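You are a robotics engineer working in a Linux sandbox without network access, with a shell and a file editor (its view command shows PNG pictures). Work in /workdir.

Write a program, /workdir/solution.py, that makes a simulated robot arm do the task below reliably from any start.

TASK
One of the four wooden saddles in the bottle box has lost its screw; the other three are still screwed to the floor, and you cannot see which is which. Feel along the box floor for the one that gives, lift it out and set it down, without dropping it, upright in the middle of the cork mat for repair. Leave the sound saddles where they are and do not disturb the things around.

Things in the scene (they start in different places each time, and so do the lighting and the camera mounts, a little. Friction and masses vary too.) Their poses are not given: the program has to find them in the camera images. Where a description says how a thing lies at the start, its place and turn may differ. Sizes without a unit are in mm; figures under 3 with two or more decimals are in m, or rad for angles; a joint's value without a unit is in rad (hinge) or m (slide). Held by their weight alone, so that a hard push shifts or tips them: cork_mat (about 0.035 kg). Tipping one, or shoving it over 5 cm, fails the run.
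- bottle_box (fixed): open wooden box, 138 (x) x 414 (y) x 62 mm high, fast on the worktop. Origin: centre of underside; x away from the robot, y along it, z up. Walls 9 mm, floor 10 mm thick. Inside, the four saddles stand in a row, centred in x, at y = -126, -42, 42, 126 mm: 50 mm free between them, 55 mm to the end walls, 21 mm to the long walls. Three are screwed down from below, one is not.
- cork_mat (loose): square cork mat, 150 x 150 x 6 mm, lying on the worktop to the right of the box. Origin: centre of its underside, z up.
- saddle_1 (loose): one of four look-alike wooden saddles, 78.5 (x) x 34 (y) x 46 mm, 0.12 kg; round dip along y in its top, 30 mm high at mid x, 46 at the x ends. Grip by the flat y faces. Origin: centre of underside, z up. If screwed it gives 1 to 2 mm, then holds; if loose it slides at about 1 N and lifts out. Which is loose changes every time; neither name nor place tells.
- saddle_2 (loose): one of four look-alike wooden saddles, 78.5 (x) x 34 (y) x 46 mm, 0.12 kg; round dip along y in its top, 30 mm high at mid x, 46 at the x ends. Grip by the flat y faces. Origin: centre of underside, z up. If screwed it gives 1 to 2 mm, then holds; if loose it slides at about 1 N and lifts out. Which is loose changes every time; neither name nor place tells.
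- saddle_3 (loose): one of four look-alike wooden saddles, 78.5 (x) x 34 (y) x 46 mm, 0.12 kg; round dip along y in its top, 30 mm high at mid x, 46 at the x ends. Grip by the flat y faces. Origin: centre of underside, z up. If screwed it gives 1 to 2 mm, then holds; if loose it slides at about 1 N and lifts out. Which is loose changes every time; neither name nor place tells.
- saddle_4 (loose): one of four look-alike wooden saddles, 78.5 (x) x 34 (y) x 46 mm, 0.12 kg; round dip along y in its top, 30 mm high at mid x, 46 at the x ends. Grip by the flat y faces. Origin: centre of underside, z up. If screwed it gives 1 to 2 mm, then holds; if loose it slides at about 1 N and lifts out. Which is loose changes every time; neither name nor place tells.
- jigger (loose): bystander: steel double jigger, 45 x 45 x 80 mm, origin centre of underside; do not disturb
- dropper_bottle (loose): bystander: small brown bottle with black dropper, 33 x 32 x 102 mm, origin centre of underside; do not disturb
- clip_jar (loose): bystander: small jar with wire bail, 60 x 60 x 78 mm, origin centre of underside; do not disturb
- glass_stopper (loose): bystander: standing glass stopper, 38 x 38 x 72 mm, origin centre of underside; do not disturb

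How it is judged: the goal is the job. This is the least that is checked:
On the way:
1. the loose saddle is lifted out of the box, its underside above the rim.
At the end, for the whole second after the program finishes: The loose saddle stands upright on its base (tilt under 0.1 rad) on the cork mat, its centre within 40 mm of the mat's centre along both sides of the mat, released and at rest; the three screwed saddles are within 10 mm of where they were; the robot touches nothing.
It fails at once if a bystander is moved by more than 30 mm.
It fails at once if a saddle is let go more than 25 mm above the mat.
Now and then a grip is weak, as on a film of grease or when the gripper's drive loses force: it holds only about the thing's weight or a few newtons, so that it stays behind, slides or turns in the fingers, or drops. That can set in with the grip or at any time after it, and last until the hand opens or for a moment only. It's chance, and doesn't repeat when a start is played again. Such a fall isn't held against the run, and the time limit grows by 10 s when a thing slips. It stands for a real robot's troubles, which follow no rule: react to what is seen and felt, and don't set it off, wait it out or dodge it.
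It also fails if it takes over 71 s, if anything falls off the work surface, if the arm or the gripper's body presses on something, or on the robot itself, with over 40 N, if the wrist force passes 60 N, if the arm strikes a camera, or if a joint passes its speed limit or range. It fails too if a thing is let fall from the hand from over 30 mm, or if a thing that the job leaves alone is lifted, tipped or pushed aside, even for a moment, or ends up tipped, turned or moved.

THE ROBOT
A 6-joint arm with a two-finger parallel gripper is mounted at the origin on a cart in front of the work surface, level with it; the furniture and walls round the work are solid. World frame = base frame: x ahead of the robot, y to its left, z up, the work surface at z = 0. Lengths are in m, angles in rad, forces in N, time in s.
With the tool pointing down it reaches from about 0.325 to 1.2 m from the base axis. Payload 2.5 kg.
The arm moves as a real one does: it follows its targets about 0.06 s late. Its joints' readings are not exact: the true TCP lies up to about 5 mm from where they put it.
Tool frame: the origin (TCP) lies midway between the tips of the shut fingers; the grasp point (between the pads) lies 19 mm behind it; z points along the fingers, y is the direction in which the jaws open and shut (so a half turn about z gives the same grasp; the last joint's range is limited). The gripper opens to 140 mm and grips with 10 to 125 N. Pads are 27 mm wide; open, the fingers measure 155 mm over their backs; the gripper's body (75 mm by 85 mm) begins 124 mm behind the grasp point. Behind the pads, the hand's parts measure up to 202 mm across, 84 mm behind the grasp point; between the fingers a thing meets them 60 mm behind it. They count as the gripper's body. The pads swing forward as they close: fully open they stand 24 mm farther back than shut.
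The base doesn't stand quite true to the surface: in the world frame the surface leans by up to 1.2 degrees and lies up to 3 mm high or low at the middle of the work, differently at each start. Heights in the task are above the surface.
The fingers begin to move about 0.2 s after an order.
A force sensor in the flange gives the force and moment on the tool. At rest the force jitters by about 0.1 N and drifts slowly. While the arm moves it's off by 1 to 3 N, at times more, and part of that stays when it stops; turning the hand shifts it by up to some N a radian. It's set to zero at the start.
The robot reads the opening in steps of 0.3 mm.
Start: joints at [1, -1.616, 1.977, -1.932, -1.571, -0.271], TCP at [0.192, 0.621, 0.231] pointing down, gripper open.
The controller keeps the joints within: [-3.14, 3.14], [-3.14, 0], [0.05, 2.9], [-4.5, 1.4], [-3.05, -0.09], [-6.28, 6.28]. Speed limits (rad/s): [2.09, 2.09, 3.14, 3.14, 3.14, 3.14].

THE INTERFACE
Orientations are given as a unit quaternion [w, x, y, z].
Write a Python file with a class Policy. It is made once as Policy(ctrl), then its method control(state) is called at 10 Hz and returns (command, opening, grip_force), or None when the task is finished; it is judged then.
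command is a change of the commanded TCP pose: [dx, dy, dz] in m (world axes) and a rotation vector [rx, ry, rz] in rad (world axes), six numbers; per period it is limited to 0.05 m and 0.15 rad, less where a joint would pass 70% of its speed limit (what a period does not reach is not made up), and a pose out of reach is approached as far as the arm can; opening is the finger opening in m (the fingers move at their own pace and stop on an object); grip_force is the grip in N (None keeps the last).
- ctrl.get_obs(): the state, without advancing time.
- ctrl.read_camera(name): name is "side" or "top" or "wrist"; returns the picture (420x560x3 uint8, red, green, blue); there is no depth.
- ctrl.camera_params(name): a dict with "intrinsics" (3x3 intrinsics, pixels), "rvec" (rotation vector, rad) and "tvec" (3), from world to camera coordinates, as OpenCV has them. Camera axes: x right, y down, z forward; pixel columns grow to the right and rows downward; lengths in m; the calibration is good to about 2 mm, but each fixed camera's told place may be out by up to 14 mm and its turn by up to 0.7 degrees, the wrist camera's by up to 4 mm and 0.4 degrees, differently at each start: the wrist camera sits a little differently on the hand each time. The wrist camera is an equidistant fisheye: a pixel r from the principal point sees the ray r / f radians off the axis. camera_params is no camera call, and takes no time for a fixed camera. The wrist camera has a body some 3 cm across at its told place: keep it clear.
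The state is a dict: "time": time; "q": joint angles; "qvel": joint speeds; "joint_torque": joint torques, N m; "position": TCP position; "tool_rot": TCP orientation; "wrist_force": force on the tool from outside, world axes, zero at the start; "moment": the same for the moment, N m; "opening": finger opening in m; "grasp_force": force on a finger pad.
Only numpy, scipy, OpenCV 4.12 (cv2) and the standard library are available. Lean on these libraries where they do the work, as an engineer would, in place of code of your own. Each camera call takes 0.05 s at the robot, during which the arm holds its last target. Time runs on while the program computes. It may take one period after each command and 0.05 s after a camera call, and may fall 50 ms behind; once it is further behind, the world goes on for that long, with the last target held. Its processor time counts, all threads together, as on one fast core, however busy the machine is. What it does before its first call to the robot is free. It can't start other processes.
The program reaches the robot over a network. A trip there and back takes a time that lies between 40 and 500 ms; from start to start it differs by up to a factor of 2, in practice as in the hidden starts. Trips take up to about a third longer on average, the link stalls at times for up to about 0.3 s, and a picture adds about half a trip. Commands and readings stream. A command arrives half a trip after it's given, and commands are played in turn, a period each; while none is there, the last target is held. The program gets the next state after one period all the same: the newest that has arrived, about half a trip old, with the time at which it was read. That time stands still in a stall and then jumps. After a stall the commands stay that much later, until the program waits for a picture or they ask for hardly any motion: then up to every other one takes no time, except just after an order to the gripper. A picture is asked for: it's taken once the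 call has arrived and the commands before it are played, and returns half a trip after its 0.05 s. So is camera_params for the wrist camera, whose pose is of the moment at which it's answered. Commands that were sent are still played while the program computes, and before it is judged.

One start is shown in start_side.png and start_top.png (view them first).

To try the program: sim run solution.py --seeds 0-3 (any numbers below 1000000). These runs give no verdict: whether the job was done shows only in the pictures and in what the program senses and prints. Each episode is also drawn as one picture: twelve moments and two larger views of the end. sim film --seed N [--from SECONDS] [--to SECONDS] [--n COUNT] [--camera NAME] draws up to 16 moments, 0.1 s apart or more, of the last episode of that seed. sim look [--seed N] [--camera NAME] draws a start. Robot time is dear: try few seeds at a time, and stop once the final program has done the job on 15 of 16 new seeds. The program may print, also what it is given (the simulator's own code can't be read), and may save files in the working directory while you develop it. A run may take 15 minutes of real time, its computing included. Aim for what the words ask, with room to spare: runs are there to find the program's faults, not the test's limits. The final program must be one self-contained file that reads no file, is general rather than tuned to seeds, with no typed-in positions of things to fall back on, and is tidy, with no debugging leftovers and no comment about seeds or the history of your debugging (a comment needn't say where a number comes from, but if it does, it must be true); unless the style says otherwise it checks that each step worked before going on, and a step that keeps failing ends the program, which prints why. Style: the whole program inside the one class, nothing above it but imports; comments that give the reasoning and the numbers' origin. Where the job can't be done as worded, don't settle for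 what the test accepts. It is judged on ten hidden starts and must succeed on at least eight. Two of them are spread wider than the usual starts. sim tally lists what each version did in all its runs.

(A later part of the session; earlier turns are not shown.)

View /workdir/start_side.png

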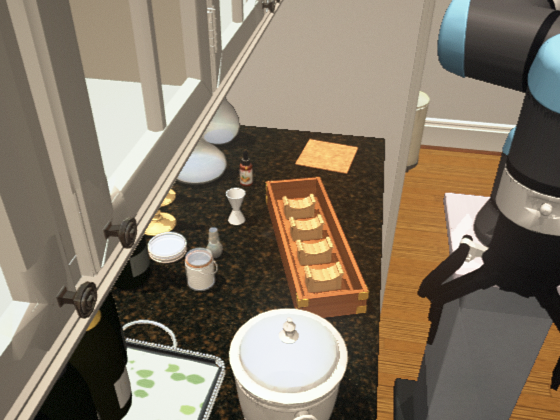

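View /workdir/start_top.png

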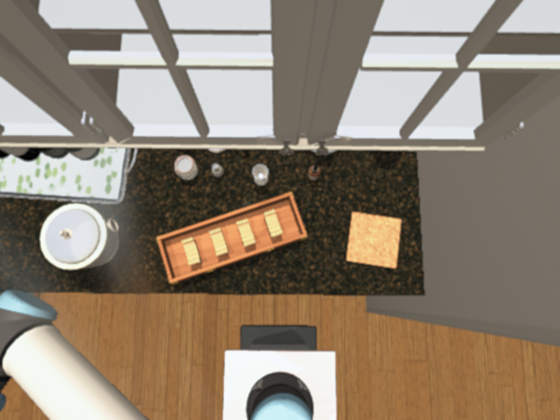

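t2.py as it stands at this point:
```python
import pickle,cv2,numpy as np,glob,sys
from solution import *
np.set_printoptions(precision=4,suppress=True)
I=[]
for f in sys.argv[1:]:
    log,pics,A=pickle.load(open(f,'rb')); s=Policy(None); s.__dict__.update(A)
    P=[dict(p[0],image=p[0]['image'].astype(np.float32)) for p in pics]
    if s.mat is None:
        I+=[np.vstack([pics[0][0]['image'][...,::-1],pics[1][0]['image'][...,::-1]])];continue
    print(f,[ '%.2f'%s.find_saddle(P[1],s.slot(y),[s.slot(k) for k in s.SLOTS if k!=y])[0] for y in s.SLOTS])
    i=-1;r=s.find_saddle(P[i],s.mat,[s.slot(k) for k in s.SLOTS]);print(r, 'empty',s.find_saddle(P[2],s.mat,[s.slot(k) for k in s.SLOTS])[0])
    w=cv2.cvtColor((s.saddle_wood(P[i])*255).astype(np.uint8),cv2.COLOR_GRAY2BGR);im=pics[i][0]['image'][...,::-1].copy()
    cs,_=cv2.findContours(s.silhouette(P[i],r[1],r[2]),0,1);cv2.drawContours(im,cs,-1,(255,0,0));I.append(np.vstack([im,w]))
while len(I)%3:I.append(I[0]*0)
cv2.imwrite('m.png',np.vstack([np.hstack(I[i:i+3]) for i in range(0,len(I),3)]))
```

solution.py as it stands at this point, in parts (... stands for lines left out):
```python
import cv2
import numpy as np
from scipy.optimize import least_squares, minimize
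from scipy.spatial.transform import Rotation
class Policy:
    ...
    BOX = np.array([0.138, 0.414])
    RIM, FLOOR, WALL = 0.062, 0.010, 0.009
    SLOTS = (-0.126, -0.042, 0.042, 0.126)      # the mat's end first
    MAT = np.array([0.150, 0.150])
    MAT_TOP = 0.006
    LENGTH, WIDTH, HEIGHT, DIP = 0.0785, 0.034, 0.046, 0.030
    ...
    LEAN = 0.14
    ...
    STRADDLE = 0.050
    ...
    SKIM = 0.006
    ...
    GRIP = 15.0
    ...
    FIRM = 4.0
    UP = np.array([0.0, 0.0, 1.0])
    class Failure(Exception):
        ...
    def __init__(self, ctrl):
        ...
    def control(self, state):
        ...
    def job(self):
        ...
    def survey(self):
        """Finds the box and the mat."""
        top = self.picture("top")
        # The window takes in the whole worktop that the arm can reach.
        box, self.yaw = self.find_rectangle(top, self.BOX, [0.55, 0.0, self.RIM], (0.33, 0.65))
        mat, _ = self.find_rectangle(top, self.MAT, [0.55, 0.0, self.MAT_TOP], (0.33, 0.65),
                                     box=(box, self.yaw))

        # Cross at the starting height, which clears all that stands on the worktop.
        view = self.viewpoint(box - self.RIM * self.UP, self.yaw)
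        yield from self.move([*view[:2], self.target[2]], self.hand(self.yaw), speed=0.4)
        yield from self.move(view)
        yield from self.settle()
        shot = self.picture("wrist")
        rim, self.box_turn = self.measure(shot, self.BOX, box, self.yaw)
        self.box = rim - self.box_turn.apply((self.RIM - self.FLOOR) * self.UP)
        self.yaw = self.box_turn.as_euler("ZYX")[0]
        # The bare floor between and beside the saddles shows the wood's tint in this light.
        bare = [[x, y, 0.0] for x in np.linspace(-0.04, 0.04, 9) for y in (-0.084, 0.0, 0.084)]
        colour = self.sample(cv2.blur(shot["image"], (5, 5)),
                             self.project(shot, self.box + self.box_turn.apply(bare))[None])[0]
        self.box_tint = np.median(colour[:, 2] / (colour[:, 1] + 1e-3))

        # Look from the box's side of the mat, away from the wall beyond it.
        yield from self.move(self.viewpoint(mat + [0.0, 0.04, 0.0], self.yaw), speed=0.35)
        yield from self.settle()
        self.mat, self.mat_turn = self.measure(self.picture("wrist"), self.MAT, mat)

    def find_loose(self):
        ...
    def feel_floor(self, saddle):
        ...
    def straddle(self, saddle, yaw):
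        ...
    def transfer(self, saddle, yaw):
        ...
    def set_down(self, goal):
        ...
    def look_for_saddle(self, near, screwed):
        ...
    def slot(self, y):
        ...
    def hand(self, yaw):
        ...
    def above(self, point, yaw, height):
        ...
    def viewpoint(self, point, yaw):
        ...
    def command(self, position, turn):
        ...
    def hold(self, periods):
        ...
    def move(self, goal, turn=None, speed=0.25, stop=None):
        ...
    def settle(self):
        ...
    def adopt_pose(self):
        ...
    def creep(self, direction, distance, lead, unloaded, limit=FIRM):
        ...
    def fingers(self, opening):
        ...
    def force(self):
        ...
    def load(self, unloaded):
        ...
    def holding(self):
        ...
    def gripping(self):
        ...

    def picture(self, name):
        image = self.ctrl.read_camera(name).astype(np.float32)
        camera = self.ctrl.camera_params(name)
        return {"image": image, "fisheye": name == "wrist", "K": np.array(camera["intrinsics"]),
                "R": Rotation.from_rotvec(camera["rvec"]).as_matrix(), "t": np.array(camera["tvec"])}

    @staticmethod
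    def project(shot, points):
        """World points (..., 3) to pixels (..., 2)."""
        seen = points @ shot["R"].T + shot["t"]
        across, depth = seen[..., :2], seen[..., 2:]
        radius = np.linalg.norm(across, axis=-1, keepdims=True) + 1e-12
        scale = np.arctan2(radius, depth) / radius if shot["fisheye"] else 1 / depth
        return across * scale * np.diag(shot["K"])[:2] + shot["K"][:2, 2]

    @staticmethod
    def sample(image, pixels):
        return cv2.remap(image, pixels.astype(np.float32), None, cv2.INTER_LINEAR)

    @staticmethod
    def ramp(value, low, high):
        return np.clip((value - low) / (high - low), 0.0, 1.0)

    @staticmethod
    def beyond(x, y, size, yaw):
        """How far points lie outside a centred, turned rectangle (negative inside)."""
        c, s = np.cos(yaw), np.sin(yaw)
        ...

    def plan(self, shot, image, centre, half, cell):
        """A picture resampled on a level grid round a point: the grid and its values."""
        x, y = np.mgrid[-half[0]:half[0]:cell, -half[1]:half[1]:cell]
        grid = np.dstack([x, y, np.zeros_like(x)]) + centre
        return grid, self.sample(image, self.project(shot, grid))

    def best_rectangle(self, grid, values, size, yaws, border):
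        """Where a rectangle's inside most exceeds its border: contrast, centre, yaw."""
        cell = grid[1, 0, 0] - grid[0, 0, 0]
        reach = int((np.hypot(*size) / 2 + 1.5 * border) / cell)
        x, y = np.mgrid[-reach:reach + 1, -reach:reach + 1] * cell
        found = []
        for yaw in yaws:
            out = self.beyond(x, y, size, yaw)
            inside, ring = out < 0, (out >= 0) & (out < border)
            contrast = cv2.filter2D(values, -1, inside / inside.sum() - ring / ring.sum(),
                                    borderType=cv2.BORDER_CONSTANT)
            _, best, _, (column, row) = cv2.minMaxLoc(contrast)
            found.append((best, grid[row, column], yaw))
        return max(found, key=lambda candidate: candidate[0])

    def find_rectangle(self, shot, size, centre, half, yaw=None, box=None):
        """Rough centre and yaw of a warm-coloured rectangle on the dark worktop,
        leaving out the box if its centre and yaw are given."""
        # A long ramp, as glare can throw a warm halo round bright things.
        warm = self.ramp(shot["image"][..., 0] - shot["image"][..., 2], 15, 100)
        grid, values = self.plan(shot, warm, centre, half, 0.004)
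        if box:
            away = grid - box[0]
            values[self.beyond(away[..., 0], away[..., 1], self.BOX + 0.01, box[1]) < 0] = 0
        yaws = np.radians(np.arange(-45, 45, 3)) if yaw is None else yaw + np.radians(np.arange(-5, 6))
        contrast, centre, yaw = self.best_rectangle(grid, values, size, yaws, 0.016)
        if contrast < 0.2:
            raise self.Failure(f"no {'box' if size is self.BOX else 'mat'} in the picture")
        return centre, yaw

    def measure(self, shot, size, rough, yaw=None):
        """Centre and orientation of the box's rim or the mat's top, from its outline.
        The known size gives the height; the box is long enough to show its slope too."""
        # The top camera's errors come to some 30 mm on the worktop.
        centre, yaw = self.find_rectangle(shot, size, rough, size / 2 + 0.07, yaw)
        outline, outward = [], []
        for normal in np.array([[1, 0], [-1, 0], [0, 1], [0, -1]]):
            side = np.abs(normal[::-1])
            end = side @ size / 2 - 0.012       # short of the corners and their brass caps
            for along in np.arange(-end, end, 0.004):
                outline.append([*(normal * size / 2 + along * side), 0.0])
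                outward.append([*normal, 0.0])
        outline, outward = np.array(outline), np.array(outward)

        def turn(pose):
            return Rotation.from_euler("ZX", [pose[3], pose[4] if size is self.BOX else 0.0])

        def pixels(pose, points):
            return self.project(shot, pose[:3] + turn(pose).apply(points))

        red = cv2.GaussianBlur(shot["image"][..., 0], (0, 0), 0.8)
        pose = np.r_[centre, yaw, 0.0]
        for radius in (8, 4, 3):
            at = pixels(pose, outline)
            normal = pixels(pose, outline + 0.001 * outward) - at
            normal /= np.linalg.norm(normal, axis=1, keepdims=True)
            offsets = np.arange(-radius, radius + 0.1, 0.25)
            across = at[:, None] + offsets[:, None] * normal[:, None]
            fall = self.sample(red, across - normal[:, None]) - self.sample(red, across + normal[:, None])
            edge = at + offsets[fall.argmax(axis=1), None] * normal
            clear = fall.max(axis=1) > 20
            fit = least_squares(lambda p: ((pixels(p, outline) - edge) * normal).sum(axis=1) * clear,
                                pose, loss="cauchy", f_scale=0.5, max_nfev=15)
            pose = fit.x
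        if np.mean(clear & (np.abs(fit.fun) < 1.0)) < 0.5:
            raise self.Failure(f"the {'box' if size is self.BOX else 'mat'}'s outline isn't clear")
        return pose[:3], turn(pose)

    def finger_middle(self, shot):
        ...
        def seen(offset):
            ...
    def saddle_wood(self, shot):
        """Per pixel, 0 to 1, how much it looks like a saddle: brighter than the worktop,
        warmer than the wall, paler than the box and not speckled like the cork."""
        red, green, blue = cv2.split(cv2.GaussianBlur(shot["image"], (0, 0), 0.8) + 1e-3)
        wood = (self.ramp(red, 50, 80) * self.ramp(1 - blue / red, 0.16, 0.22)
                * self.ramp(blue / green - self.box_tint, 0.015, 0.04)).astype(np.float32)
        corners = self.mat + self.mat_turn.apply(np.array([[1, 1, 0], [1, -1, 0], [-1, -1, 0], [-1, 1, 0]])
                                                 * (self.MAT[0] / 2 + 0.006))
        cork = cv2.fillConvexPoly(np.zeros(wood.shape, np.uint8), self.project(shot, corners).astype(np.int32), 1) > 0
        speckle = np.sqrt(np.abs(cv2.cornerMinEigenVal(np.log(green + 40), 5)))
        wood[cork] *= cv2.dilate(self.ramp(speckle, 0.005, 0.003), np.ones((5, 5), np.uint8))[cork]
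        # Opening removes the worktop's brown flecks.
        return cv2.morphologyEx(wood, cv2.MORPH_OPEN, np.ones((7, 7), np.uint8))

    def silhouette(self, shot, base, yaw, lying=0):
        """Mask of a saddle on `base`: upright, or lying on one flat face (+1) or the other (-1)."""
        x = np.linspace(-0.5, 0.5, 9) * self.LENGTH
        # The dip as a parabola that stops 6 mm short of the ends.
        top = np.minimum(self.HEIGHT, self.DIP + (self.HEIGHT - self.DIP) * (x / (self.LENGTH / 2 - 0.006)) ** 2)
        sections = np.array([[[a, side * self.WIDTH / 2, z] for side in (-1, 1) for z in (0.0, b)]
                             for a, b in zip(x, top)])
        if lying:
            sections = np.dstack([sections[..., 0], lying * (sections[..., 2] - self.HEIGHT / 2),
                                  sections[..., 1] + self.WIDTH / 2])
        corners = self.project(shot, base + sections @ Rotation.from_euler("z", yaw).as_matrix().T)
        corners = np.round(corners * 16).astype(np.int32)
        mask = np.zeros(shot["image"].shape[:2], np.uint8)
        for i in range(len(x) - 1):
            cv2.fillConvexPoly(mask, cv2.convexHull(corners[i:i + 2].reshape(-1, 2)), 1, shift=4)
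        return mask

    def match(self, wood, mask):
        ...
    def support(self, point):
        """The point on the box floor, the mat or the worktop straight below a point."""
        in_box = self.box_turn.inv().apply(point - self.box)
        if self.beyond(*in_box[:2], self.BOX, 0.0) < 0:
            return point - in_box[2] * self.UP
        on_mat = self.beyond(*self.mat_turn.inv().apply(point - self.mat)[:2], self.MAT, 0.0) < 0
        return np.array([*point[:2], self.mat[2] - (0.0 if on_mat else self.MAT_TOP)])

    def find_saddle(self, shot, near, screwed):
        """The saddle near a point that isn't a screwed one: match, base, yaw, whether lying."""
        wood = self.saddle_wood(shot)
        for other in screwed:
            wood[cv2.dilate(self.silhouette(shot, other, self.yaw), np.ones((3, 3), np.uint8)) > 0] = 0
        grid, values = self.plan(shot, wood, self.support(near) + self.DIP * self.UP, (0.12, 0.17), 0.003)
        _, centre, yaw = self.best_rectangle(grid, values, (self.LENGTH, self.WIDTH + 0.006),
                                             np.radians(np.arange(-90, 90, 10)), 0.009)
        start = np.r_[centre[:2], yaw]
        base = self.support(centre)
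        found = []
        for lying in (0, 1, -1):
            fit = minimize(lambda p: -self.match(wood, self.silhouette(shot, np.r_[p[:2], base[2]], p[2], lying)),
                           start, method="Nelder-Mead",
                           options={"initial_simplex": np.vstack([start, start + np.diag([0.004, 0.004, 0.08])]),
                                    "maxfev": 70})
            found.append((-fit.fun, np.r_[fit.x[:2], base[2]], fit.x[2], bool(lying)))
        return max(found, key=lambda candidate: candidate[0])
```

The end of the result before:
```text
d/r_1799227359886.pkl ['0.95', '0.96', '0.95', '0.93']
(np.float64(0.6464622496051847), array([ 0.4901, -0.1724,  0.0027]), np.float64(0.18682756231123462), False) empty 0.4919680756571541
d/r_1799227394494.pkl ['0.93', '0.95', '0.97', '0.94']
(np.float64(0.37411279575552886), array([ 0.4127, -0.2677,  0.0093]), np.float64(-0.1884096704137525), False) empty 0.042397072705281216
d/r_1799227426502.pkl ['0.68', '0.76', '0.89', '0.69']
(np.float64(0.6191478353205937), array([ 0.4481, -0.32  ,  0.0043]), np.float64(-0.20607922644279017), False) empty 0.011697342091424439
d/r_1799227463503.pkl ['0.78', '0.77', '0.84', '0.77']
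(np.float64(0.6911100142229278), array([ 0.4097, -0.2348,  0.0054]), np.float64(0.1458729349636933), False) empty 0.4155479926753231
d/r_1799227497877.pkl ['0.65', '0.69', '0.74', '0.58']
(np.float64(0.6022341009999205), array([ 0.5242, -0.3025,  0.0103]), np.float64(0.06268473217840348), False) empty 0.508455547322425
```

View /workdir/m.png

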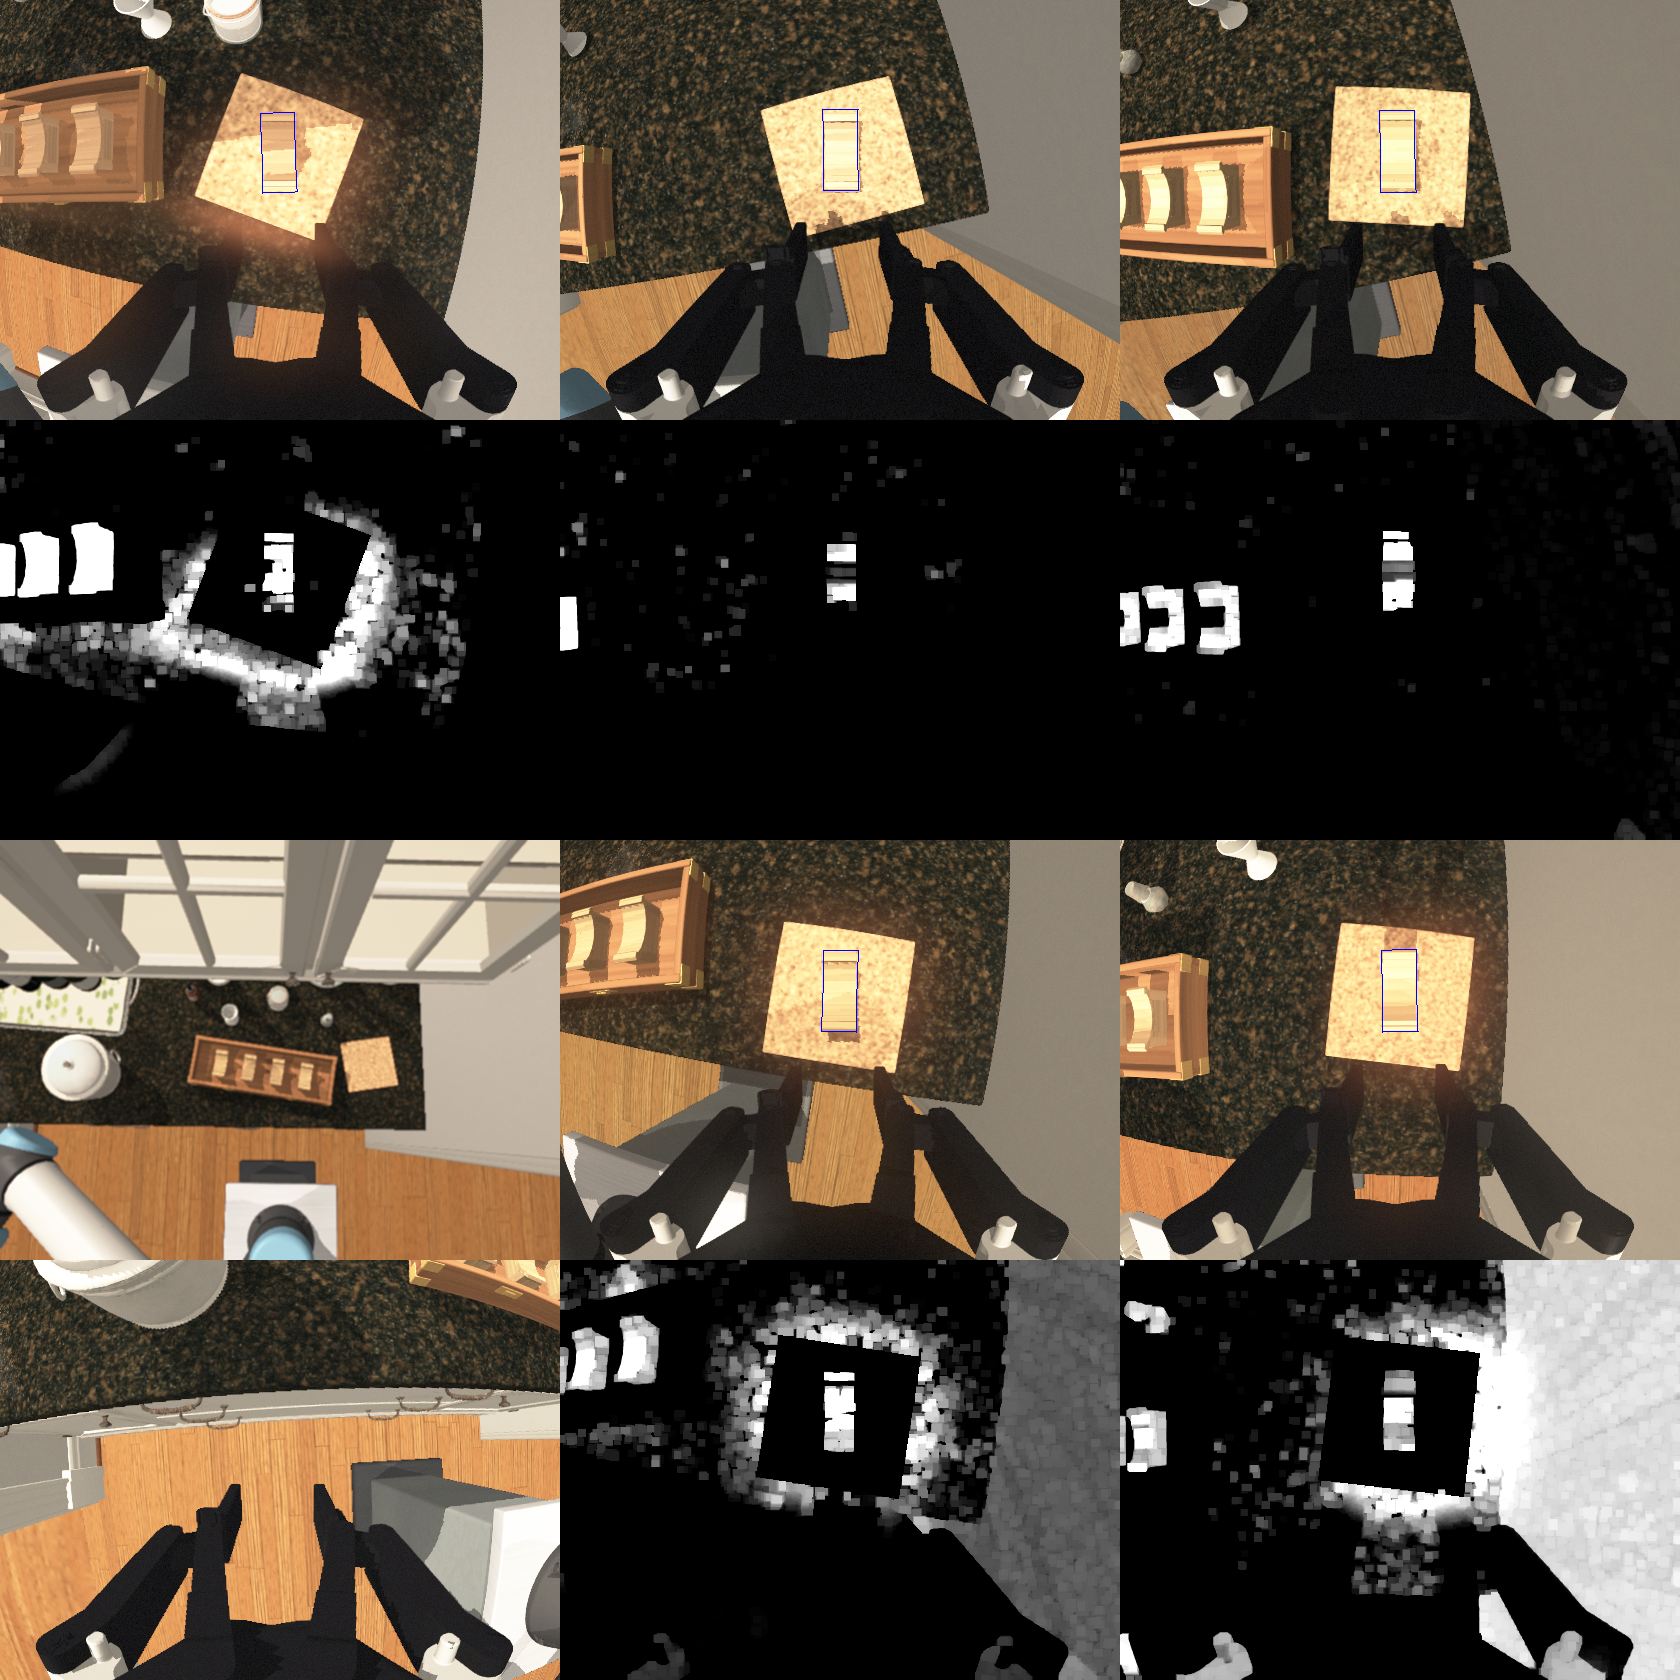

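```bash
cd /workdir; python3 - <<'E'
s=open('solution.py').read()
a=s.index("    def best_rectangle"); b=s.index("    def find_rectangle")
s=s[:a]+'''    def best_rectangle(self, shot, image, size, centre, half, yaws, cell):
        """The level rectangle near `centre` whose inside in `image` most exceeds its border
        on the worst of its four sides: that contrast, its centre and its yaw.
        Taking the worst side rules out patches of larger things, such as the room's floor."""
        rows, columns = np.round(np.array(size) / cell).astype(int) | 1
        margin = max(rows, columns) // 2 + 3
        reach = (np.array(half) / cell).astype(int) + margin
        x, y = np.mgrid[-reach[0]:reach[0] + 1, -reach[1]:reach[1] + 1] * cell
        window = np.s_[margin:-margin, margin:-margin]
        found = []
        for yaw in yaws:
            c, s = np.cos(yaw), np.sin(yaw)
            grid = np.dstack([c * x - s * y, s * x + c * y, np.zeros_like(x)]) + centre
            plan = self.sample(image, self.project(shot, grid))
            sides = [np.roll(cv2.blur(plan, strip), sign * (cells // 2 + 2), axis)
                     for strip, cells, axis in (((columns, 3), rows, 0), ((3, rows), columns, 1))
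                     for sign in (-1, 1)]
            contrast = (cv2.blur(plan, (columns, rows)) - np.max(sides, axis=0))[window]
            _, best, _, (column, row) = cv2.minMaxLoc(contrast)
            found.append((best, grid[window][row, column], yaw))
        return max(found, key=lambda candidate: candidate[0])

'''+s[b:]
a=s.index("    def plan("); b=s.index("    def best_rectangle"); s=s[:a]+s[b:]
a=s.index("    def find_rectangle"); b=s.index("    def measure")
s=s[:a]+'''    def find_rectangle(self, shot, size, centre, half, yaw=None):
        """Rough centre and yaw of the box or the mat, warm-coloured on the dark worktop."""
        # A long ramp, as glare can throw a warm halo round bright things.
        warm = self.ramp(shot["image"][..., 0] - shot["image"][..., 2], 15, 100)
        yaws = np.radians(np.arange(-44, 45, 4)) if yaw is None else yaw + np.radians(np.arange(-5, 6))
        contrast, centre, yaw = self.best_rectangle(shot, warm, size, centre, half, yaws, 0.005)
        if contrast < 0.15:
            raise self.Failure(f"no {'box' if size is self.BOX else 'mat'} in the picture")
        return centre, yaw

'''+s[b:]
s=s.replace('''[0.55, 0.0, self.RIM], (0.33, 0.65))
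        mat, _ = self.find_rectangle(top, self.MAT, [0.55, 0.0, self.MAT_TOP], (0.33, 0.65),
                                     box=(box, self.yaw))''','''[0.55, 0.0, self.RIM], (0.3, 0.45))
        mat, _ = self.find_rectangle(top, self.MAT, [0.55, 0.0, self.MAT_TOP], (0.35, 0.5))''')
s=s.replace("rough, size / 2 + 0.07, yaw)","rough, (0.06, 0.06), yaw)")
s=s.replace('''    @staticmethod
    def beyond(x, y, size, yaw):
        """How far points lie outside a centred, turned rectangle (negative inside)."""
        c, s = np.cos(yaw), np.sin(yaw)
        return np.maximum(np.abs(c * x + s * y) - size[0] / 2, np.abs(c * y - s * x) - size[1] / 2)

''','')
s=s.replace("if self.beyond(*in_box[:2], self.BOX, 0.0) < 0:","if np.all(np.abs(in_box[:2]) < self.BOX / 2):")
s=s.replace("on_mat = self.beyond(*self.mat_turn.inv().apply(point - self.mat)[:2], self.MAT, 0.0) < 0","on_mat = np.all(np.abs(self.mat_turn.inv().apply(point - self.mat)[:2]) < self.MAT / 2)")
a=s.index("        grid, values = self.plan(shot, wood"); b=s.index("        start = np.r_[centre[:2]")
s=s[:a]+'''        _, centre, yaw = self.best_rectangle(shot, wood, (self.LENGTH, self.WIDTH + 0.006),
                                             self.support(near) + self.DIP * self.UP, (0.13, 0.13),
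                                             np.radians(np.arange(-90, 90, 10)), 0.003)
'''+s[b:]
a=s.index("        wood = (self.ramp(red"); b=s.index("    def silhouette")
s=s[:a]+'''        warm = np.maximum(self.ramp(1 - blue / red, 0.16, 0.22), red > 245)     # or overexposed
        wood = self.ramp(red, 50, 80) * warm * self.ramp(blue / green - self.box_tint, 0.015, 0.04)
        # The speckle test also eats into corners and shadows, so the box's inside is spared it.
        rim = [[x * self.BOX[0] / 2, y * self.BOX[1] / 2, self.RIM - self.FLOOR]
               for x, y in ((1, 1), (1, 0), (1, -1), (-1, -1), (-1, 0), (-1, 1))]
        rim = self.project(shot, self.box + self.box_turn.apply(rim)).astype(np.int32)
        speckle = np.sqrt(np.abs(cv2.cornerMinEigenVal(np.log(green + 40), 5)))
        smooth = cv2.dilate(self.ramp(speckle, 0.005, 0.003), np.ones((7, 7), np.uint8))
        wood *= cv2.fillPoly(smooth, [rim], 1.0)
        return cv2.morphologyEx(wood, cv2.MORPH_OPEN, np.ones((5, 5), np.uint8))

'''+s[b:]
s=s.replace("not speckled like the cork.","not speckled like cork or stone.")
open('solution.py','w').write(s)
E
cat > t3.py <<'E'
import pickle,cv2,numpy as np,glob,sys,time
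from solution import *
np.set_printoptions(precision=3,suppress=True)
log,pics,A=pickle.load(open(sorted(glob.glob('d/r_*'))[0],'rb'));s=Policy(None)
o=s.best_rectangle
def w(*a):
    r=o(*a);print('%.2f'%r[0],r[1][:2],'%.2f'%r[2],end=' | ');return r
s.best_rectangle=w
for f in [l.split()[-1] for l in open('l.txt')]:
    top=dict(pics[0][0],image=cv2.imread(f)[...,::-1].astype(np.float32));t=time.time()
    s.find_rectangle(top,s.BOX,[.55,0,.062],(.3,.45));s.find_rectangle(top,s.MAT,[.55,0,.006],(.35,.5));print(time.time()-t)
for f in sorted(glob.glob('d/r_*')):
    log,pics,A=pickle.load(open(f,'rb'));P=[dict(p[0],image=p[0]['image'].astype(np.float32)) for p in pics]
    b,y=s.find_rectangle(P[0],s.BOX,[.55,0,.062],(.3,.45));m,_=s.find_rectangle(P[0],s.MAT,[.55,0,.006],(.35,.5))
    if len(P)>2: print(s.measure(P[1],s.BOX,b,y)[0][:2]-A['box'][:2],s.measure(P[2],s.MAT,m)[0]-A['mat'])
E
python3 t3.py; echo; python3 t2.py d/r_*
```

View /workdir/m.png

```text
0.63 [0.425 0.11 ] 0.28 | 0.70 [ 0.44  -0.258] 0.14 | 0.1574230194091797
0.84 [0.435 0.062] 0.07 | 0.86 [ 0.467 -0.322] 0.07 | 0.1553800106048584
0.66 [0.462 0.162] 0.28 | 0.83 [ 0.486 -0.349] -0.21 | 0.15543913841247559
0.74 [0.483 0.152] 0.14 | 0.82 [ 0.482 -0.318] -0.21 | 0.1491835117340088
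0.77 [0.48  0.106] 0.14 | 0.87 [ 0.477 -0.235] 0.21 | 0.15209722518920898
0.81 [0.478 0.189] -0.21 | 0.87 [ 0.436 -0.309] 0.07 | 0.1521153450012207
0.69 [0.458 0.154] 0.14 | 0.81 [ 0.485 -0.186] -0.21 | 0.1542494297027588
0.78 [0.455 0.16 ] 0.00 | 0.83 [ 0.462 -0.27 ] -0.14 | 0.15282988548278809
0.78 [0.453 0.   ] -0.21 | 0.88 [ 0.447 -0.34 ] -0.35 | 0.15268206596374512
0.76 [0.472 0.04 ] 0.07 | 0.84 [ 0.408 -0.328] -0.14 | 0.15976738929748535
0.73 [0.425 0.1  ] 0.00 | 0.86 [ 0.491 -0.227] 0.21 | 0.16249632835388184
0.72 [0.479 0.09 ] 0.07 | 0.85 [ 0.525 -0.354] -0.07 | 0.15474438667297363
0.83 [0.467 0.078] -0.35 | 0.86 [ 0.403 -0.271] 0.21 | 0.15978527069091797
0.73 [0.475 0.027] -0.35 | 0.78 [ 0.444 -0.334] -0.28 | 0.15816211700439453
0.68 [ 0.486 -0.023] -0.28 | 0.83 [ 0.449 -0.351] -0.28 | 0.15712356567382812
0.68 [0.45 0.12] 0.00 | 0.85 [ 0.484 -0.231] -0.28 | 0.15997076034545898
0.62 [0.438 0.022] 0.21 | 0.63 [ 0.448 -0.309] -0.07 | 0.15661978721618652
0.77 [0.465 0.105] 0.00 | 0.85 [ 0.495 -0.272] 0.21 | 0.16063642501831055
0.78 [0.485 0.19 ] 0.00 | 0.87 [ 0.509 -0.264] 0.21 | 0.16134214401245117
0.79 [0.419 0.11 ] 0.21 | 0.87 [ 0.461 -0.274] -0.07 | 0.15742182731628418
0.80 [0.447 0.033] 0.07 | 0.82 [ 0.45  -0.285] 0.00 | 0.16293931007385254
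0.67 [0.425 0.134] 0.14 | 0.79 [ 0.448 -0.186] 0.35 | 0.16390299797058105
0.64 [0.465 0.135] 0.14 | 0.68 [ 0.54  -0.192] -0.21 | 0.17038440704345703
0.65 [0.5   0.037] -0.14 | 0.87 [ 0.524 -0.281] 0.14 | 0.1638023853302002
0.81 [0.445 0.138] 0.07 | 0.84 [ 0.467 -0.214] -0.35 | 0.1599113941192627
0.63 [0.486 0.109] 0.21 | 0.65 [ 0.531 -0.24 ] -0.14 | 0.16127562522888184
0.71 [0.425 0.217] 0.07 | 0.86 [ 0.435 -0.245] 0.00 | 0.1617412567138672
0.74 [0.458 0.078] 0.14 | 0.83 [ 0.435 -0.275] 0.00 | 0.16054105758666992
0.64 [0.488 0.166] -0.21 | 0.84 [ 0.501 -0.305] 0.35 | 0.15354299545288086
0.67 [0.468 0.048] -0.21 | 0.89 [ 0.423 -0.312] -0.07 | 0.15788698196411133
0.69 [0.458 0.154] 0.14 | 0.81 [ 0.485 -0.186] -0.21 | 0.58 [0.455 0.168] 0.16 | 0.25 [ 0.478 -0.169] -0.56 | [ 0.    -0.001] [-0.014 -0.005  0.042]
0.59 [0.481 0.255] -0.21 | 0.86 [ 0.42 -0.25] 0.00 | 0.63 [0.463 0.238] -0.17 | 0.76 [ 0.411 -0.271] 0.07 | [0. 0.] [-0.  0.  0.]
0.75 [ 0.462 -0.007] -0.21 | 0.77 [ 0.432 -0.341] -0.28 | 0.51 [0.477 0.015] -0.23 | 0.74 [ 0.447 -0.324] -0.28 | [0. 0.] [ 0. -0.  0.]
0.51 [0.485 0.075] -0.14 | 0.85 [ 0.516 -0.248] 0.21 | 0.57 [0.428 0.114] 0.14 | 0.69 [ 0.405 -0.255] 0.00 | 0.54 [0.429 0.14 ] 0.16 | 0.54 [ 0.41  -0.235] 0.00 | [ 0. -0.] [-0. -0.  0.]
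0.68 [0.486 0.121] 0.07 | 0.82 [ 0.522 -0.324] -0.07 | 0.60 [0.48  0.141] 0.05 | 0.46 [ 0.523 -0.309] -0.07 | [-0.  0.] [-0.  0. -0.]

d/r_1799227359886.pkl ['0.95', '0.96', '0.95', '0.93']
(np.float64(0.8456320474026814), array([ 0.4902, -0.172 ,  0.0027]), np.float64(0.16992913395136489), False) empty 0.169879696315075
d/r_1799227394494.pkl ['0.93', '0.95', '0.97', '0.94']
(np.float64(0.8710392331840956), array([ 0.4112, -0.2677,  0.0093]), np.float64(-0.17306935897166126), False) empty 0.0053886236597866085
d/r_1799227426502.pkl ['0.91', '0.95', '0.92', '0.90']
(np.float64(0.8606096394978441), array([ 0.4492, -0.3209,  0.0043]), np.float64(-0.180114090858065), False) empty 0.06543114494662462
d/r_1799227463503.pkl ['0.80', '0.79', '0.85', '0.79']
(np.float64(0.8070020900817965), array([ 0.4092, -0.2343,  0.0054]), np.float64(0.15034470745037748), False) empty 0.17178118484709748
d/r_1799227497877.pkl ['0.76', '0.78', '0.77', '0.86']
(np.float64(0.8389118115464334), array([ 0.524 , -0.3023,  0.0103]), np.float64(0.04713131619237837), False) empty 0.3663469337297115
```

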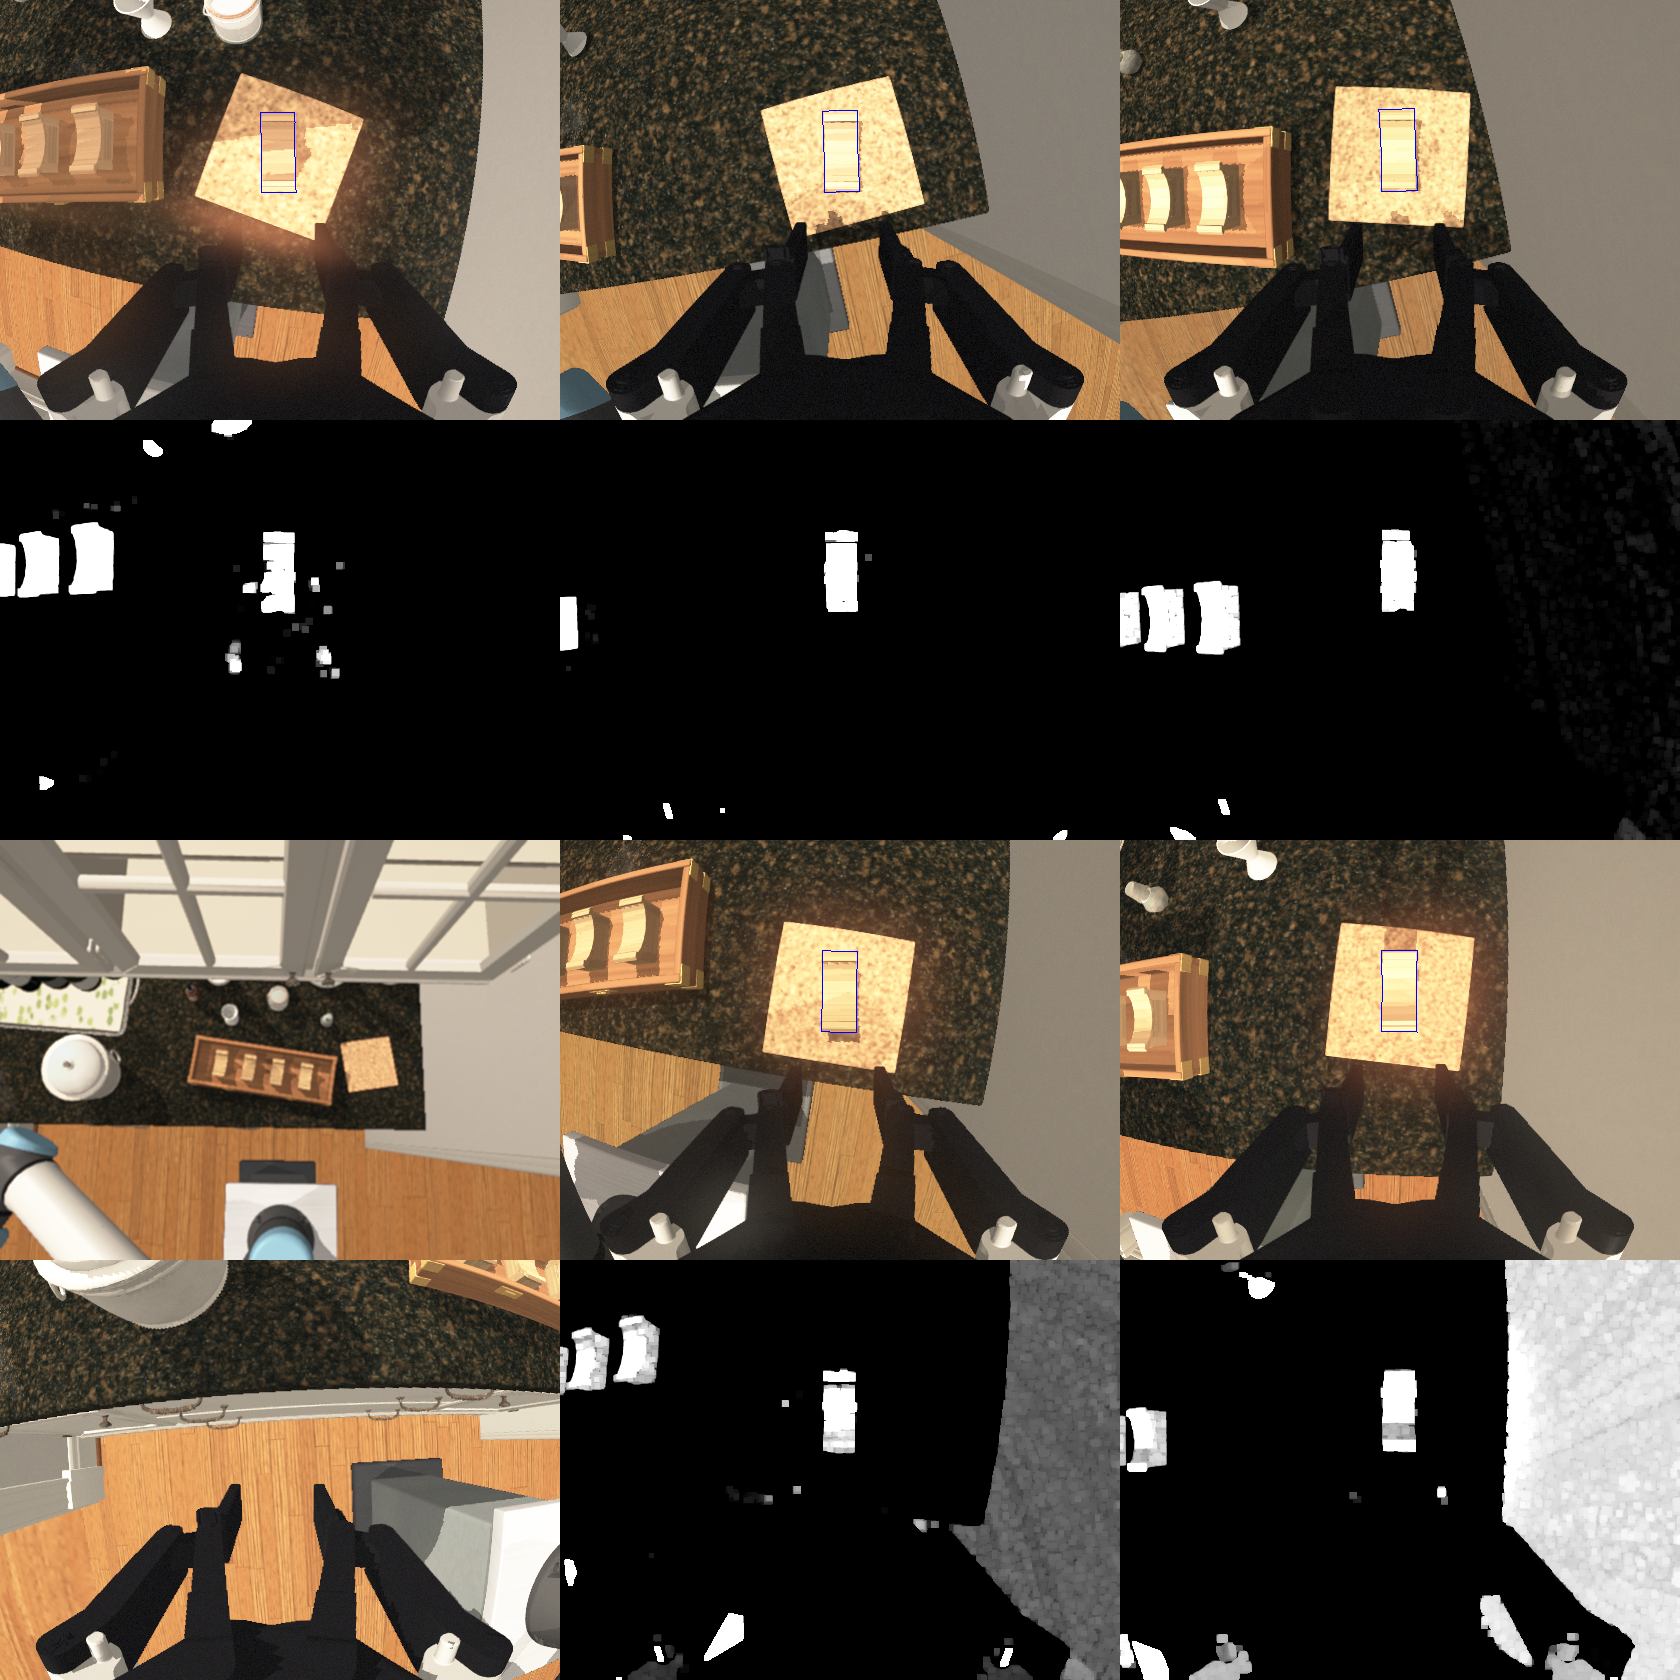

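```bash
cd /workdir; python3 - <<'E'
s=open('solution.py').read()
s=s.replace('''        # A long ramp, as glare can throw a warm halo round bright things.
        warm = self.ramp(shot["image"][..., 0] - shot["image"][..., 2], 15, 100)
''','''        # Warm and bright together, as glare can throw a dim warm halo round bright things.
        red, green, blue = cv2.split(shot["image"])
        warm = np.sqrt(self.ramp(red - blue, 15, 80) * self.ramp(green, 30, 230))
''')
s=s.replace("np.radians(np.arange(-5, 6))","np.radians(np.arange(-6, 7))")
s=s.replace("mat, _ = self.find_rectangle(top","mat, mat_yaw = self.find_rectangle(top").replace('self.MAT, mat)','self.MAT, mat, mat_yaw)').replace("rough, yaw=None):","rough, yaw):")
s=s.replace('''        if np.mean(clear & (np.abs(fit.fun) < 1.0)) < 0.5:
''','''        # Lean and errors leave the surface within some 15 mm of z = 0.
        if np.mean(clear & (np.abs(fit.fun) < 1.0)) < 0.5 or abs(pose[2] - rough[2]) > 0.022:
''')
open('solution.py','w').write(s)
E
sed -i 's/m,_=s.find/m,my=s.find/; s/s.MAT,m)/s.MAT,m,my)/' t3.py; python3 t3.py | cut -c1-170; cat solution.py devtail.py > dev.py; sim run dev.py --seeds 123;  sim run dev.py --seeds 200-205
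```

```text
0.49 [0.425 0.11 ] 0.28 | 0.63 [ 0.438 -0.258] 0.07 | 0.16698765754699707
0.67 [0.435 0.062] 0.07 | 0.77 [ 0.467 -0.322] 0.07 | 0.1638021469116211
0.52 [0.464 0.166] 0.21 | 0.68 [ 0.486 -0.349] -0.21 | 0.16550731658935547
0.61 [0.483 0.152] 0.14 | 0.80 [ 0.482 -0.318] -0.21 | 0.15897011756896973
0.60 [0.48  0.106] 0.14 | 0.72 [ 0.477 -0.235] 0.21 | 0.16500234603881836
0.67 [0.478 0.189] -0.21 | 0.79 [ 0.436 -0.309] 0.07 | 0.16779065132141113
0.52 [0.458 0.154] 0.14 | 0.70 [ 0.485 -0.186] -0.21 | 0.15781140327453613
0.62 [0.455 0.16 ] 0.00 | 0.74 [ 0.462 -0.27 ] -0.14 | 0.16251277923583984
0.59 [0.453 0.   ] -0.21 | 0.78 [ 0.447 -0.34 ] -0.35 | 0.1650524139404297
0.58 [0.472 0.04 ] 0.07 | 0.74 [ 0.408 -0.328] -0.14 | 0.16197848320007324
0.55 [0.425 0.1  ] 0.00 | 0.74 [ 0.491 -0.227] 0.21 | 0.15456175804138184
0.55 [0.479 0.09 ] 0.07 | 0.72 [ 0.525 -0.354] -0.07 | 0.1595916748046875
0.62 [0.467 0.078] -0.35 | 0.69 [ 0.403 -0.271] 0.21 | 0.15697383880615234
0.59 [0.475 0.027] -0.35 | 0.69 [ 0.444 -0.334] -0.28 | 0.1571180820465088
0.57 [ 0.486 -0.023] -0.28 | 0.78 [ 0.449 -0.351] -0.28 | 0.15811753273010254
0.58 [0.45 0.12] 0.00 | 0.74 [ 0.484 -0.231] -0.28 | 0.15637731552124023
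0.55 [0.438 0.022] 0.21 | 0.60 [ 0.448 -0.309] -0.07 | 0.16187620162963867
0.57 [0.465 0.105] 0.00 | 0.67 [ 0.495 -0.272] 0.21 | 0.15375614166259766
0.62 [0.49 0.19] 0.00 | 0.79 [ 0.509 -0.264] 0.21 | 0.15891766548156738
0.63 [0.419 0.11 ] 0.21 | 0.76 [ 0.461 -0.274] -0.07 | 0.16241717338562012
0.68 [0.447 0.033] 0.07 | 0.83 [ 0.45  -0.285] 0.00 | 0.16703152656555176
0.50 [0.425 0.134] 0.14 | 0.63 [ 0.448 -0.186] 0.35 | 0.1589796543121338
0.49 [0.47  0.135] 0.14 | 0.59 [ 0.543 -0.191] -0.14 | 0.16497802734375
0.49 [0.5   0.037] -0.14 | 0.77 [ 0.524 -0.281] 0.14 | 0.16023707389831543
0.61 [0.445 0.138] 0.07 | 0.69 [ 0.467 -0.214] -0.35 | 0.15734529495239258
0.50 [0.486 0.109] 0.21 | 0.61 [ 0.531 -0.24 ] -0.14 | 0.15438413619995117
0.57 [0.425 0.217] 0.07 | 0.75 [ 0.435 -0.245] 0.00 | 0.1597304344177246
0.54 [0.458 0.078] 0.14 | 0.71 [ 0.435 -0.275] 0.00 | 0.15662550926208496
0.50 [0.488 0.166] -0.21 | 0.69 [ 0.501 -0.305] 0.35 | 0.15695977210998535
0.52 [0.468 0.048] -0.21 | 0.75 [ 0.423 -0.312] -0.07 | 0.15791559219360352
0.52 [0.458 0.154] 0.14 | 0.70 [ 0.485 -0.186] -0.21 | 0.47 [0.455 0.168] 0.16 | 0.37 [ 0.478 -0.173] -0.30 | [ 0.    -0.001] [-0. -0. -0.]
0.53 [0.481 0.255] -0.21 | 0.78 [ 0.42 -0.25] 0.00 | 0.53 [0.463 0.238] -0.17 | 0.84 [ 0.411 -0.271] 0.07 | [0. 0.] [-0.  0.  0.]
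0.62 [ 0.462 -0.007] -0.21 | 0.73 [ 0.432 -0.341] -0.28 | 0.42 [0.477 0.015] -0.23 | 0.81 [ 0.446 -0.324] -0.24 | [0. 0.] [0. 0. 0.]
0.39 [0.485 0.075] -0.14 | 0.74 [ 0.516 -0.248] 0.21 | 0.42 [0.428 0.114] 0.14 | 0.61 [ 0.405 -0.255] 0.00 | 0.46 [0.429 0.14 ] 0.16 | 0.62 [ 0.41  -0.235] -0.02 | [ 0. -
0.51 [0.486 0.121] 0.07 | 0.69 [ 0.522 -0.324] -0.07 | 0.47 [0.48  0.141] 0.05 | 0.56 [ 0.524 -0.304] -0.07 | [-0.  0.] [-0.  0. -0.]
seed 123: ran (21.93 s, 0.27 s of it while the program computed)
  peaks (forces smoothed over 0.04 s; joint_speed as a share of its limit): {'wrist_N': 14.39, 'joint_speed': 0.46}
  printed:
    d/r_1799227607276.pkl
    Saddle 1 from the mat's end gives.
    t 20.35 saddle (np.float64(0.7794753391229083), array([ 0.5078, -0.2547,  0.0061]), np.float64(-0.1110644077729271), False)
    Done: the saddle stands 1 mm from the mat's middle.
    box [0.4741 0.0639 0.0129] -0.12879862452059948 mat [ 0.507  -0.256   0.0061] tint 0.6687679 err -0.00029999999999998257 0.0012944631181703928
seed 123 drawn, picture: /workdir/pics/film_16_123.png
1 run
seed 200: ran (23.66 s, 0.31 s of it while the program computed)
  peaks (forces smoothed over 0.04 s; joint_speed as a share of its limit): {'wrist_N': 15.04, 'joint_speed': 0.47}
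  printed:
    d/r_1799227629733.pkl
    Saddle 1 from the mat's end gives.
    t 22.05 saddle (np.float64(0.8825040775687034), array([ 0.4835, -0.2482,  0.0045]), np.float64(-0.1375132054997743), False)
    Done: the saddle stands 1 mm from the mat's middle.
    box [0.4594 0.1925 0.0057] -0.13263557619830454 mat [ 0.4836 -0.2488  0.0045] tint 0.64240533 err -0.0006999999999999836 0.004088988249139805
seed 201: ran (34.35 s, 0.33 s of it while the program computed)
  peaks (forces smoothed over 0.04 s; joint_speed as a share of its limit): {'wrist_N': 16.83, 'joint_speed': 0.51}
  printed:
    d/r_1799227629742.pkl
    Saddle 1 from the mat's end holds.
    Saddle 2 from the mat's end gives.
    t 32.6167 saddle (np.float64(0.8863564192905148), array([ 0.4156, -0.3165, -0.0044]), np.float64(0.3426134514052649), False)
    Done: the saddle stands 2 mm from the mat's middle.
    box [0.4632 0.2071 0.0053] 0.33132081010224 mat [ 0.4136 -0.3155 -0.0044] tint 0.6715934 err -0.00029999999999998257 0.003785593327446792
seed 202: ran (38.33 s, 0.33 s of it while the program computed)
  peaks (forces smoothed over 0.04 s; joint_speed as a share of its limit): {'wrist_N': 18.9, 'joint_speed': 0.51}
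  printed:
    d/r_1799227629810.pkl
    Saddle 1 from the mat's end holds.
    Saddle 2 from the mat's end holds.
    Saddle 3 from the mat's end holds.
    Saddle 4 from the mat's end gives.
    t 36.625 saddle (np.float64(0.771234299468409), array([ 0.4251, -0.3039, -0.0001]), np.float64(-0.0810303813144021), False)
    Done: the saddle stands 1 mm from the mat's middle.
    box [0.4589 0.0412 0.0041] -0.06746011222180548 mat [ 0.4265 -0.3037 -0.0001] tint 0.65918547 err -0.0010999999999999847 0.004827024162546587
seed 203: ran (41.45 s, 0.34 s of it while the program computed)
  peaks (forces smoothed over 0.04 s; joint_speed as a share of its limit): {'wrist_N': 15.43, 'joint_speed': 0.51}
  printed:
    d/r_1799227629735.pkl
    Saddle 1 from the mat's end holds.
    Saddle 2 from the mat's end holds.
    Saddle 3 from the mat's end holds.
    Saddle 4 from the mat's end gives.
    t 39.675 saddle (np.float64(0.5764352983501932), array([ 0.4292, -0.1764,  0.0032]), np.float64(0.15941634185977266), False)
    Done: the saddle stands 1 mm from the mat's middle.
    box [0.4722 0.1758 0.004 ] 0.12901804668611105 mat [ 0.428  -0.1751  0.0032] tint 0.6622089 err 0.0009000000000000214 0.006376745423403059
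seed 204: ran (28.65 s, 0.32 s of it while the program computed)
  peaks (forces smoothed over 0.04 s; joint_speed as a share of its limit): {'wrist_N': 14.19, 'joint_speed': 0.45}
  printed:
    d/r_1799227647944.pkl
    Saddle 1 from the mat's end holds.
    Saddle 2 from the mat's end gives.
    t 27.0167 saddle (np.float64(0.8880941086200924), array([ 0.4734, -0.2062,  0.0029]), np.float64(0.23459281862519887), False)
    Done: the saddle stands 1 mm from the mat's middle.
    box [0.4441 0.1848 0.0094] 0.21854751371656933 mat [ 0.4722 -0.2065  0.0029] tint 0.67909265 err -0.0005999999999999834 0.004826979243005286
seed 205: ran (25.87 s, 0.3 s of it while the program computed)
  peaks (forces smoothed over 0.04 s; joint_speed as a share of its limit): {'wrist_N': 15.28, 'joint_speed': 0.51}
  printed:
    d/r_1799227653657.pkl
    Saddle 1 from the mat's end gives.
    t 24.1583 saddle (np.float64(0.798713492619314), array([ 0.4525, -0.1619,  0.0056]), np.float64(0.06003503025485778), False)
    Done: the saddle stands 1 mm from the mat's middle.
    box [0.5184 0.1589 0.0101] 0.04189089682239472 mat [ 0.4519 -0.1619  0.0056] tint 0.6786292 err -0.0013999999999999855 0.0007111517229746143
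seed 200 drawn, picture: /workdir/pics/film_22_200.png
seed 201 drawn, picture: /workdir/pics/film_22_201.png
seed 202 drawn, picture: /workdir/pics/film_22_202.png
seed 203 drawn, picture: /workdir/pics/film_22_203.png
seed 204 drawn, picture: /workdir/pics/film_22_204.png
seed 205 drawn, picture: /workdir/pics/film_22_205.png
6 run
```

```bash
cd /workdir; cat > an.py <<'E'
import pickle,numpy as np,sys
from solution import *
np.set_printoptions(precision=1,suppress=True,linewidth=200)
for f in sys.argv[1:]:
    log,pics,A=pickle.load(open(f,'rb')); s=Policy(None); s.__dict__.update(A)
    if s.mat is None: continue
    T=np.array([l[2]['time'] for l in log]);P=np.array([l[2]['position'] for l in log]);G=np.array([l[2]['grasp_force'] for l in log]);O=np.array([l[2]['opening'] for l in log]);oc=np.array([l[1] for l in log]);F=np.array([l[2]['wrist_force'] for l in log])
    out=[]
    for y in s.SLOTS:
        d=s.box_turn.inv().apply(P-s.above(s.slot(y),s.yaw,s.SKIM))*1000
        m=(abs(d[:,1])<20)&(abs(d[:,2])<1)&(O>.045)
        if m.any(): c=m&(G>1.5); out.append('%.1f/%.1f g%.1f'%(-d[c,1][0] if c.any() else 0,-d[m,1].min(),G[m].max()))
    h=np.where((oc==0)&(O<.04))[0]
    if not len(h): continue
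    print(f[-10:],out,'hold %.1f-%.1f'%(T[h[0]],T[h[-1]]),'G %.1f..%.1f'%(G[h[1:]].min(),G[h].max()),'O',O[h].min().round(4),'land %.1f'%((P[h[-1],2]-s.above(s.mat,s.yaw,s.SKIM)[2])*1000),'Fz %.1f'%F[h[-1],2])
E
python3 an.py d/r_*
```

```text
359886.pkl ['11.0/11.3 g5.6', '11.1/11.4 g5.0', '11.3/11.7 g5.8', '0.0/14.8 g0.1'] hold 30.5-38.1 G 15.0..16.2 O 0.0335 land -0.0 Fz 12.1
394494.pkl ['9.5/9.7 g6.2', '0.0/15.0 g0.1'] hold 21.8-31.4 G 10.1..15.4 O 0.0335 land -5.0 Fz 5.9
426502.pkl ['10.4/10.6 g5.0', '10.7/10.8 g6.2', '10.8/11.0 g4.8', '0.0/14.9 g0.2'] hold 27.0-34.0 G 15.7..16.6 O 0.0335 land -0.5 Fz 8.2
463503.pkl ['10.1/10.2 g5.8', '10.1/10.4 g6.3', '10.3/10.7 g6.3', '0.0/15.0 g0.1'] hold 30.7-39.2 G 15.9..16.7 O 0.0335 land -0.3 Fz 7.0
497877.pkl ['10.1/10.4 g5.9', '10.4/10.6 g6.2', '0.0/15.0 g0.2'] hold 27.9-36.3 G 15.4..16.3 O 0.0335 land -0.4 Fz 9.2
607276.pkl ['0.0/15.0 g0.2'] hold 13.4-18.1 G 13.8..18.6 O 0.0332 land 3.6 Fz 5.6
629733.pkl ['0.0/14.8 g0.2'] hold 14.2-19.9 G 15.9..19.6 O 0.0332 land 2.3 Fz 8.5
629735.pkl ['10.1/10.3 g4.4', '10.5/10.6 g6.0', '10.6/11.0 g6.5', '0.0/15.0 g0.1'] hold 29.1-37.3 G 16.0..16.7 O 0.0335 land 0.1 Fz 6.3
629742.pkl ['9.6/9.8 g5.0', '0.0/15.0 g0.1'] hold 21.4-30.1 G 14.8..15.6 O 0.0335 land -0.5 Fz 8.3
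629810.pkl ['9.9/10.1 g6.6', '10.0/10.2 g6.0', '10.1/10.4 g4.8', '0.0/15.0 g0.1'] hold 27.9-34.3 G 16.0..16.9 O 0.0335 land 4.0 Fz 6.4
647944.pkl ['10.7/10.9 g5.4', '0.0/14.9 g0.2'] hold 18.1-24.8 G 15.0..16.2 O 0.0335 land -0.5 Fz 12.9
653657.pkl ['0.0/15.0 g0.1'] hold 15.1-21.7 G 16.2..17.4 O 0.0335 land -1.3 Fz 13.2
```

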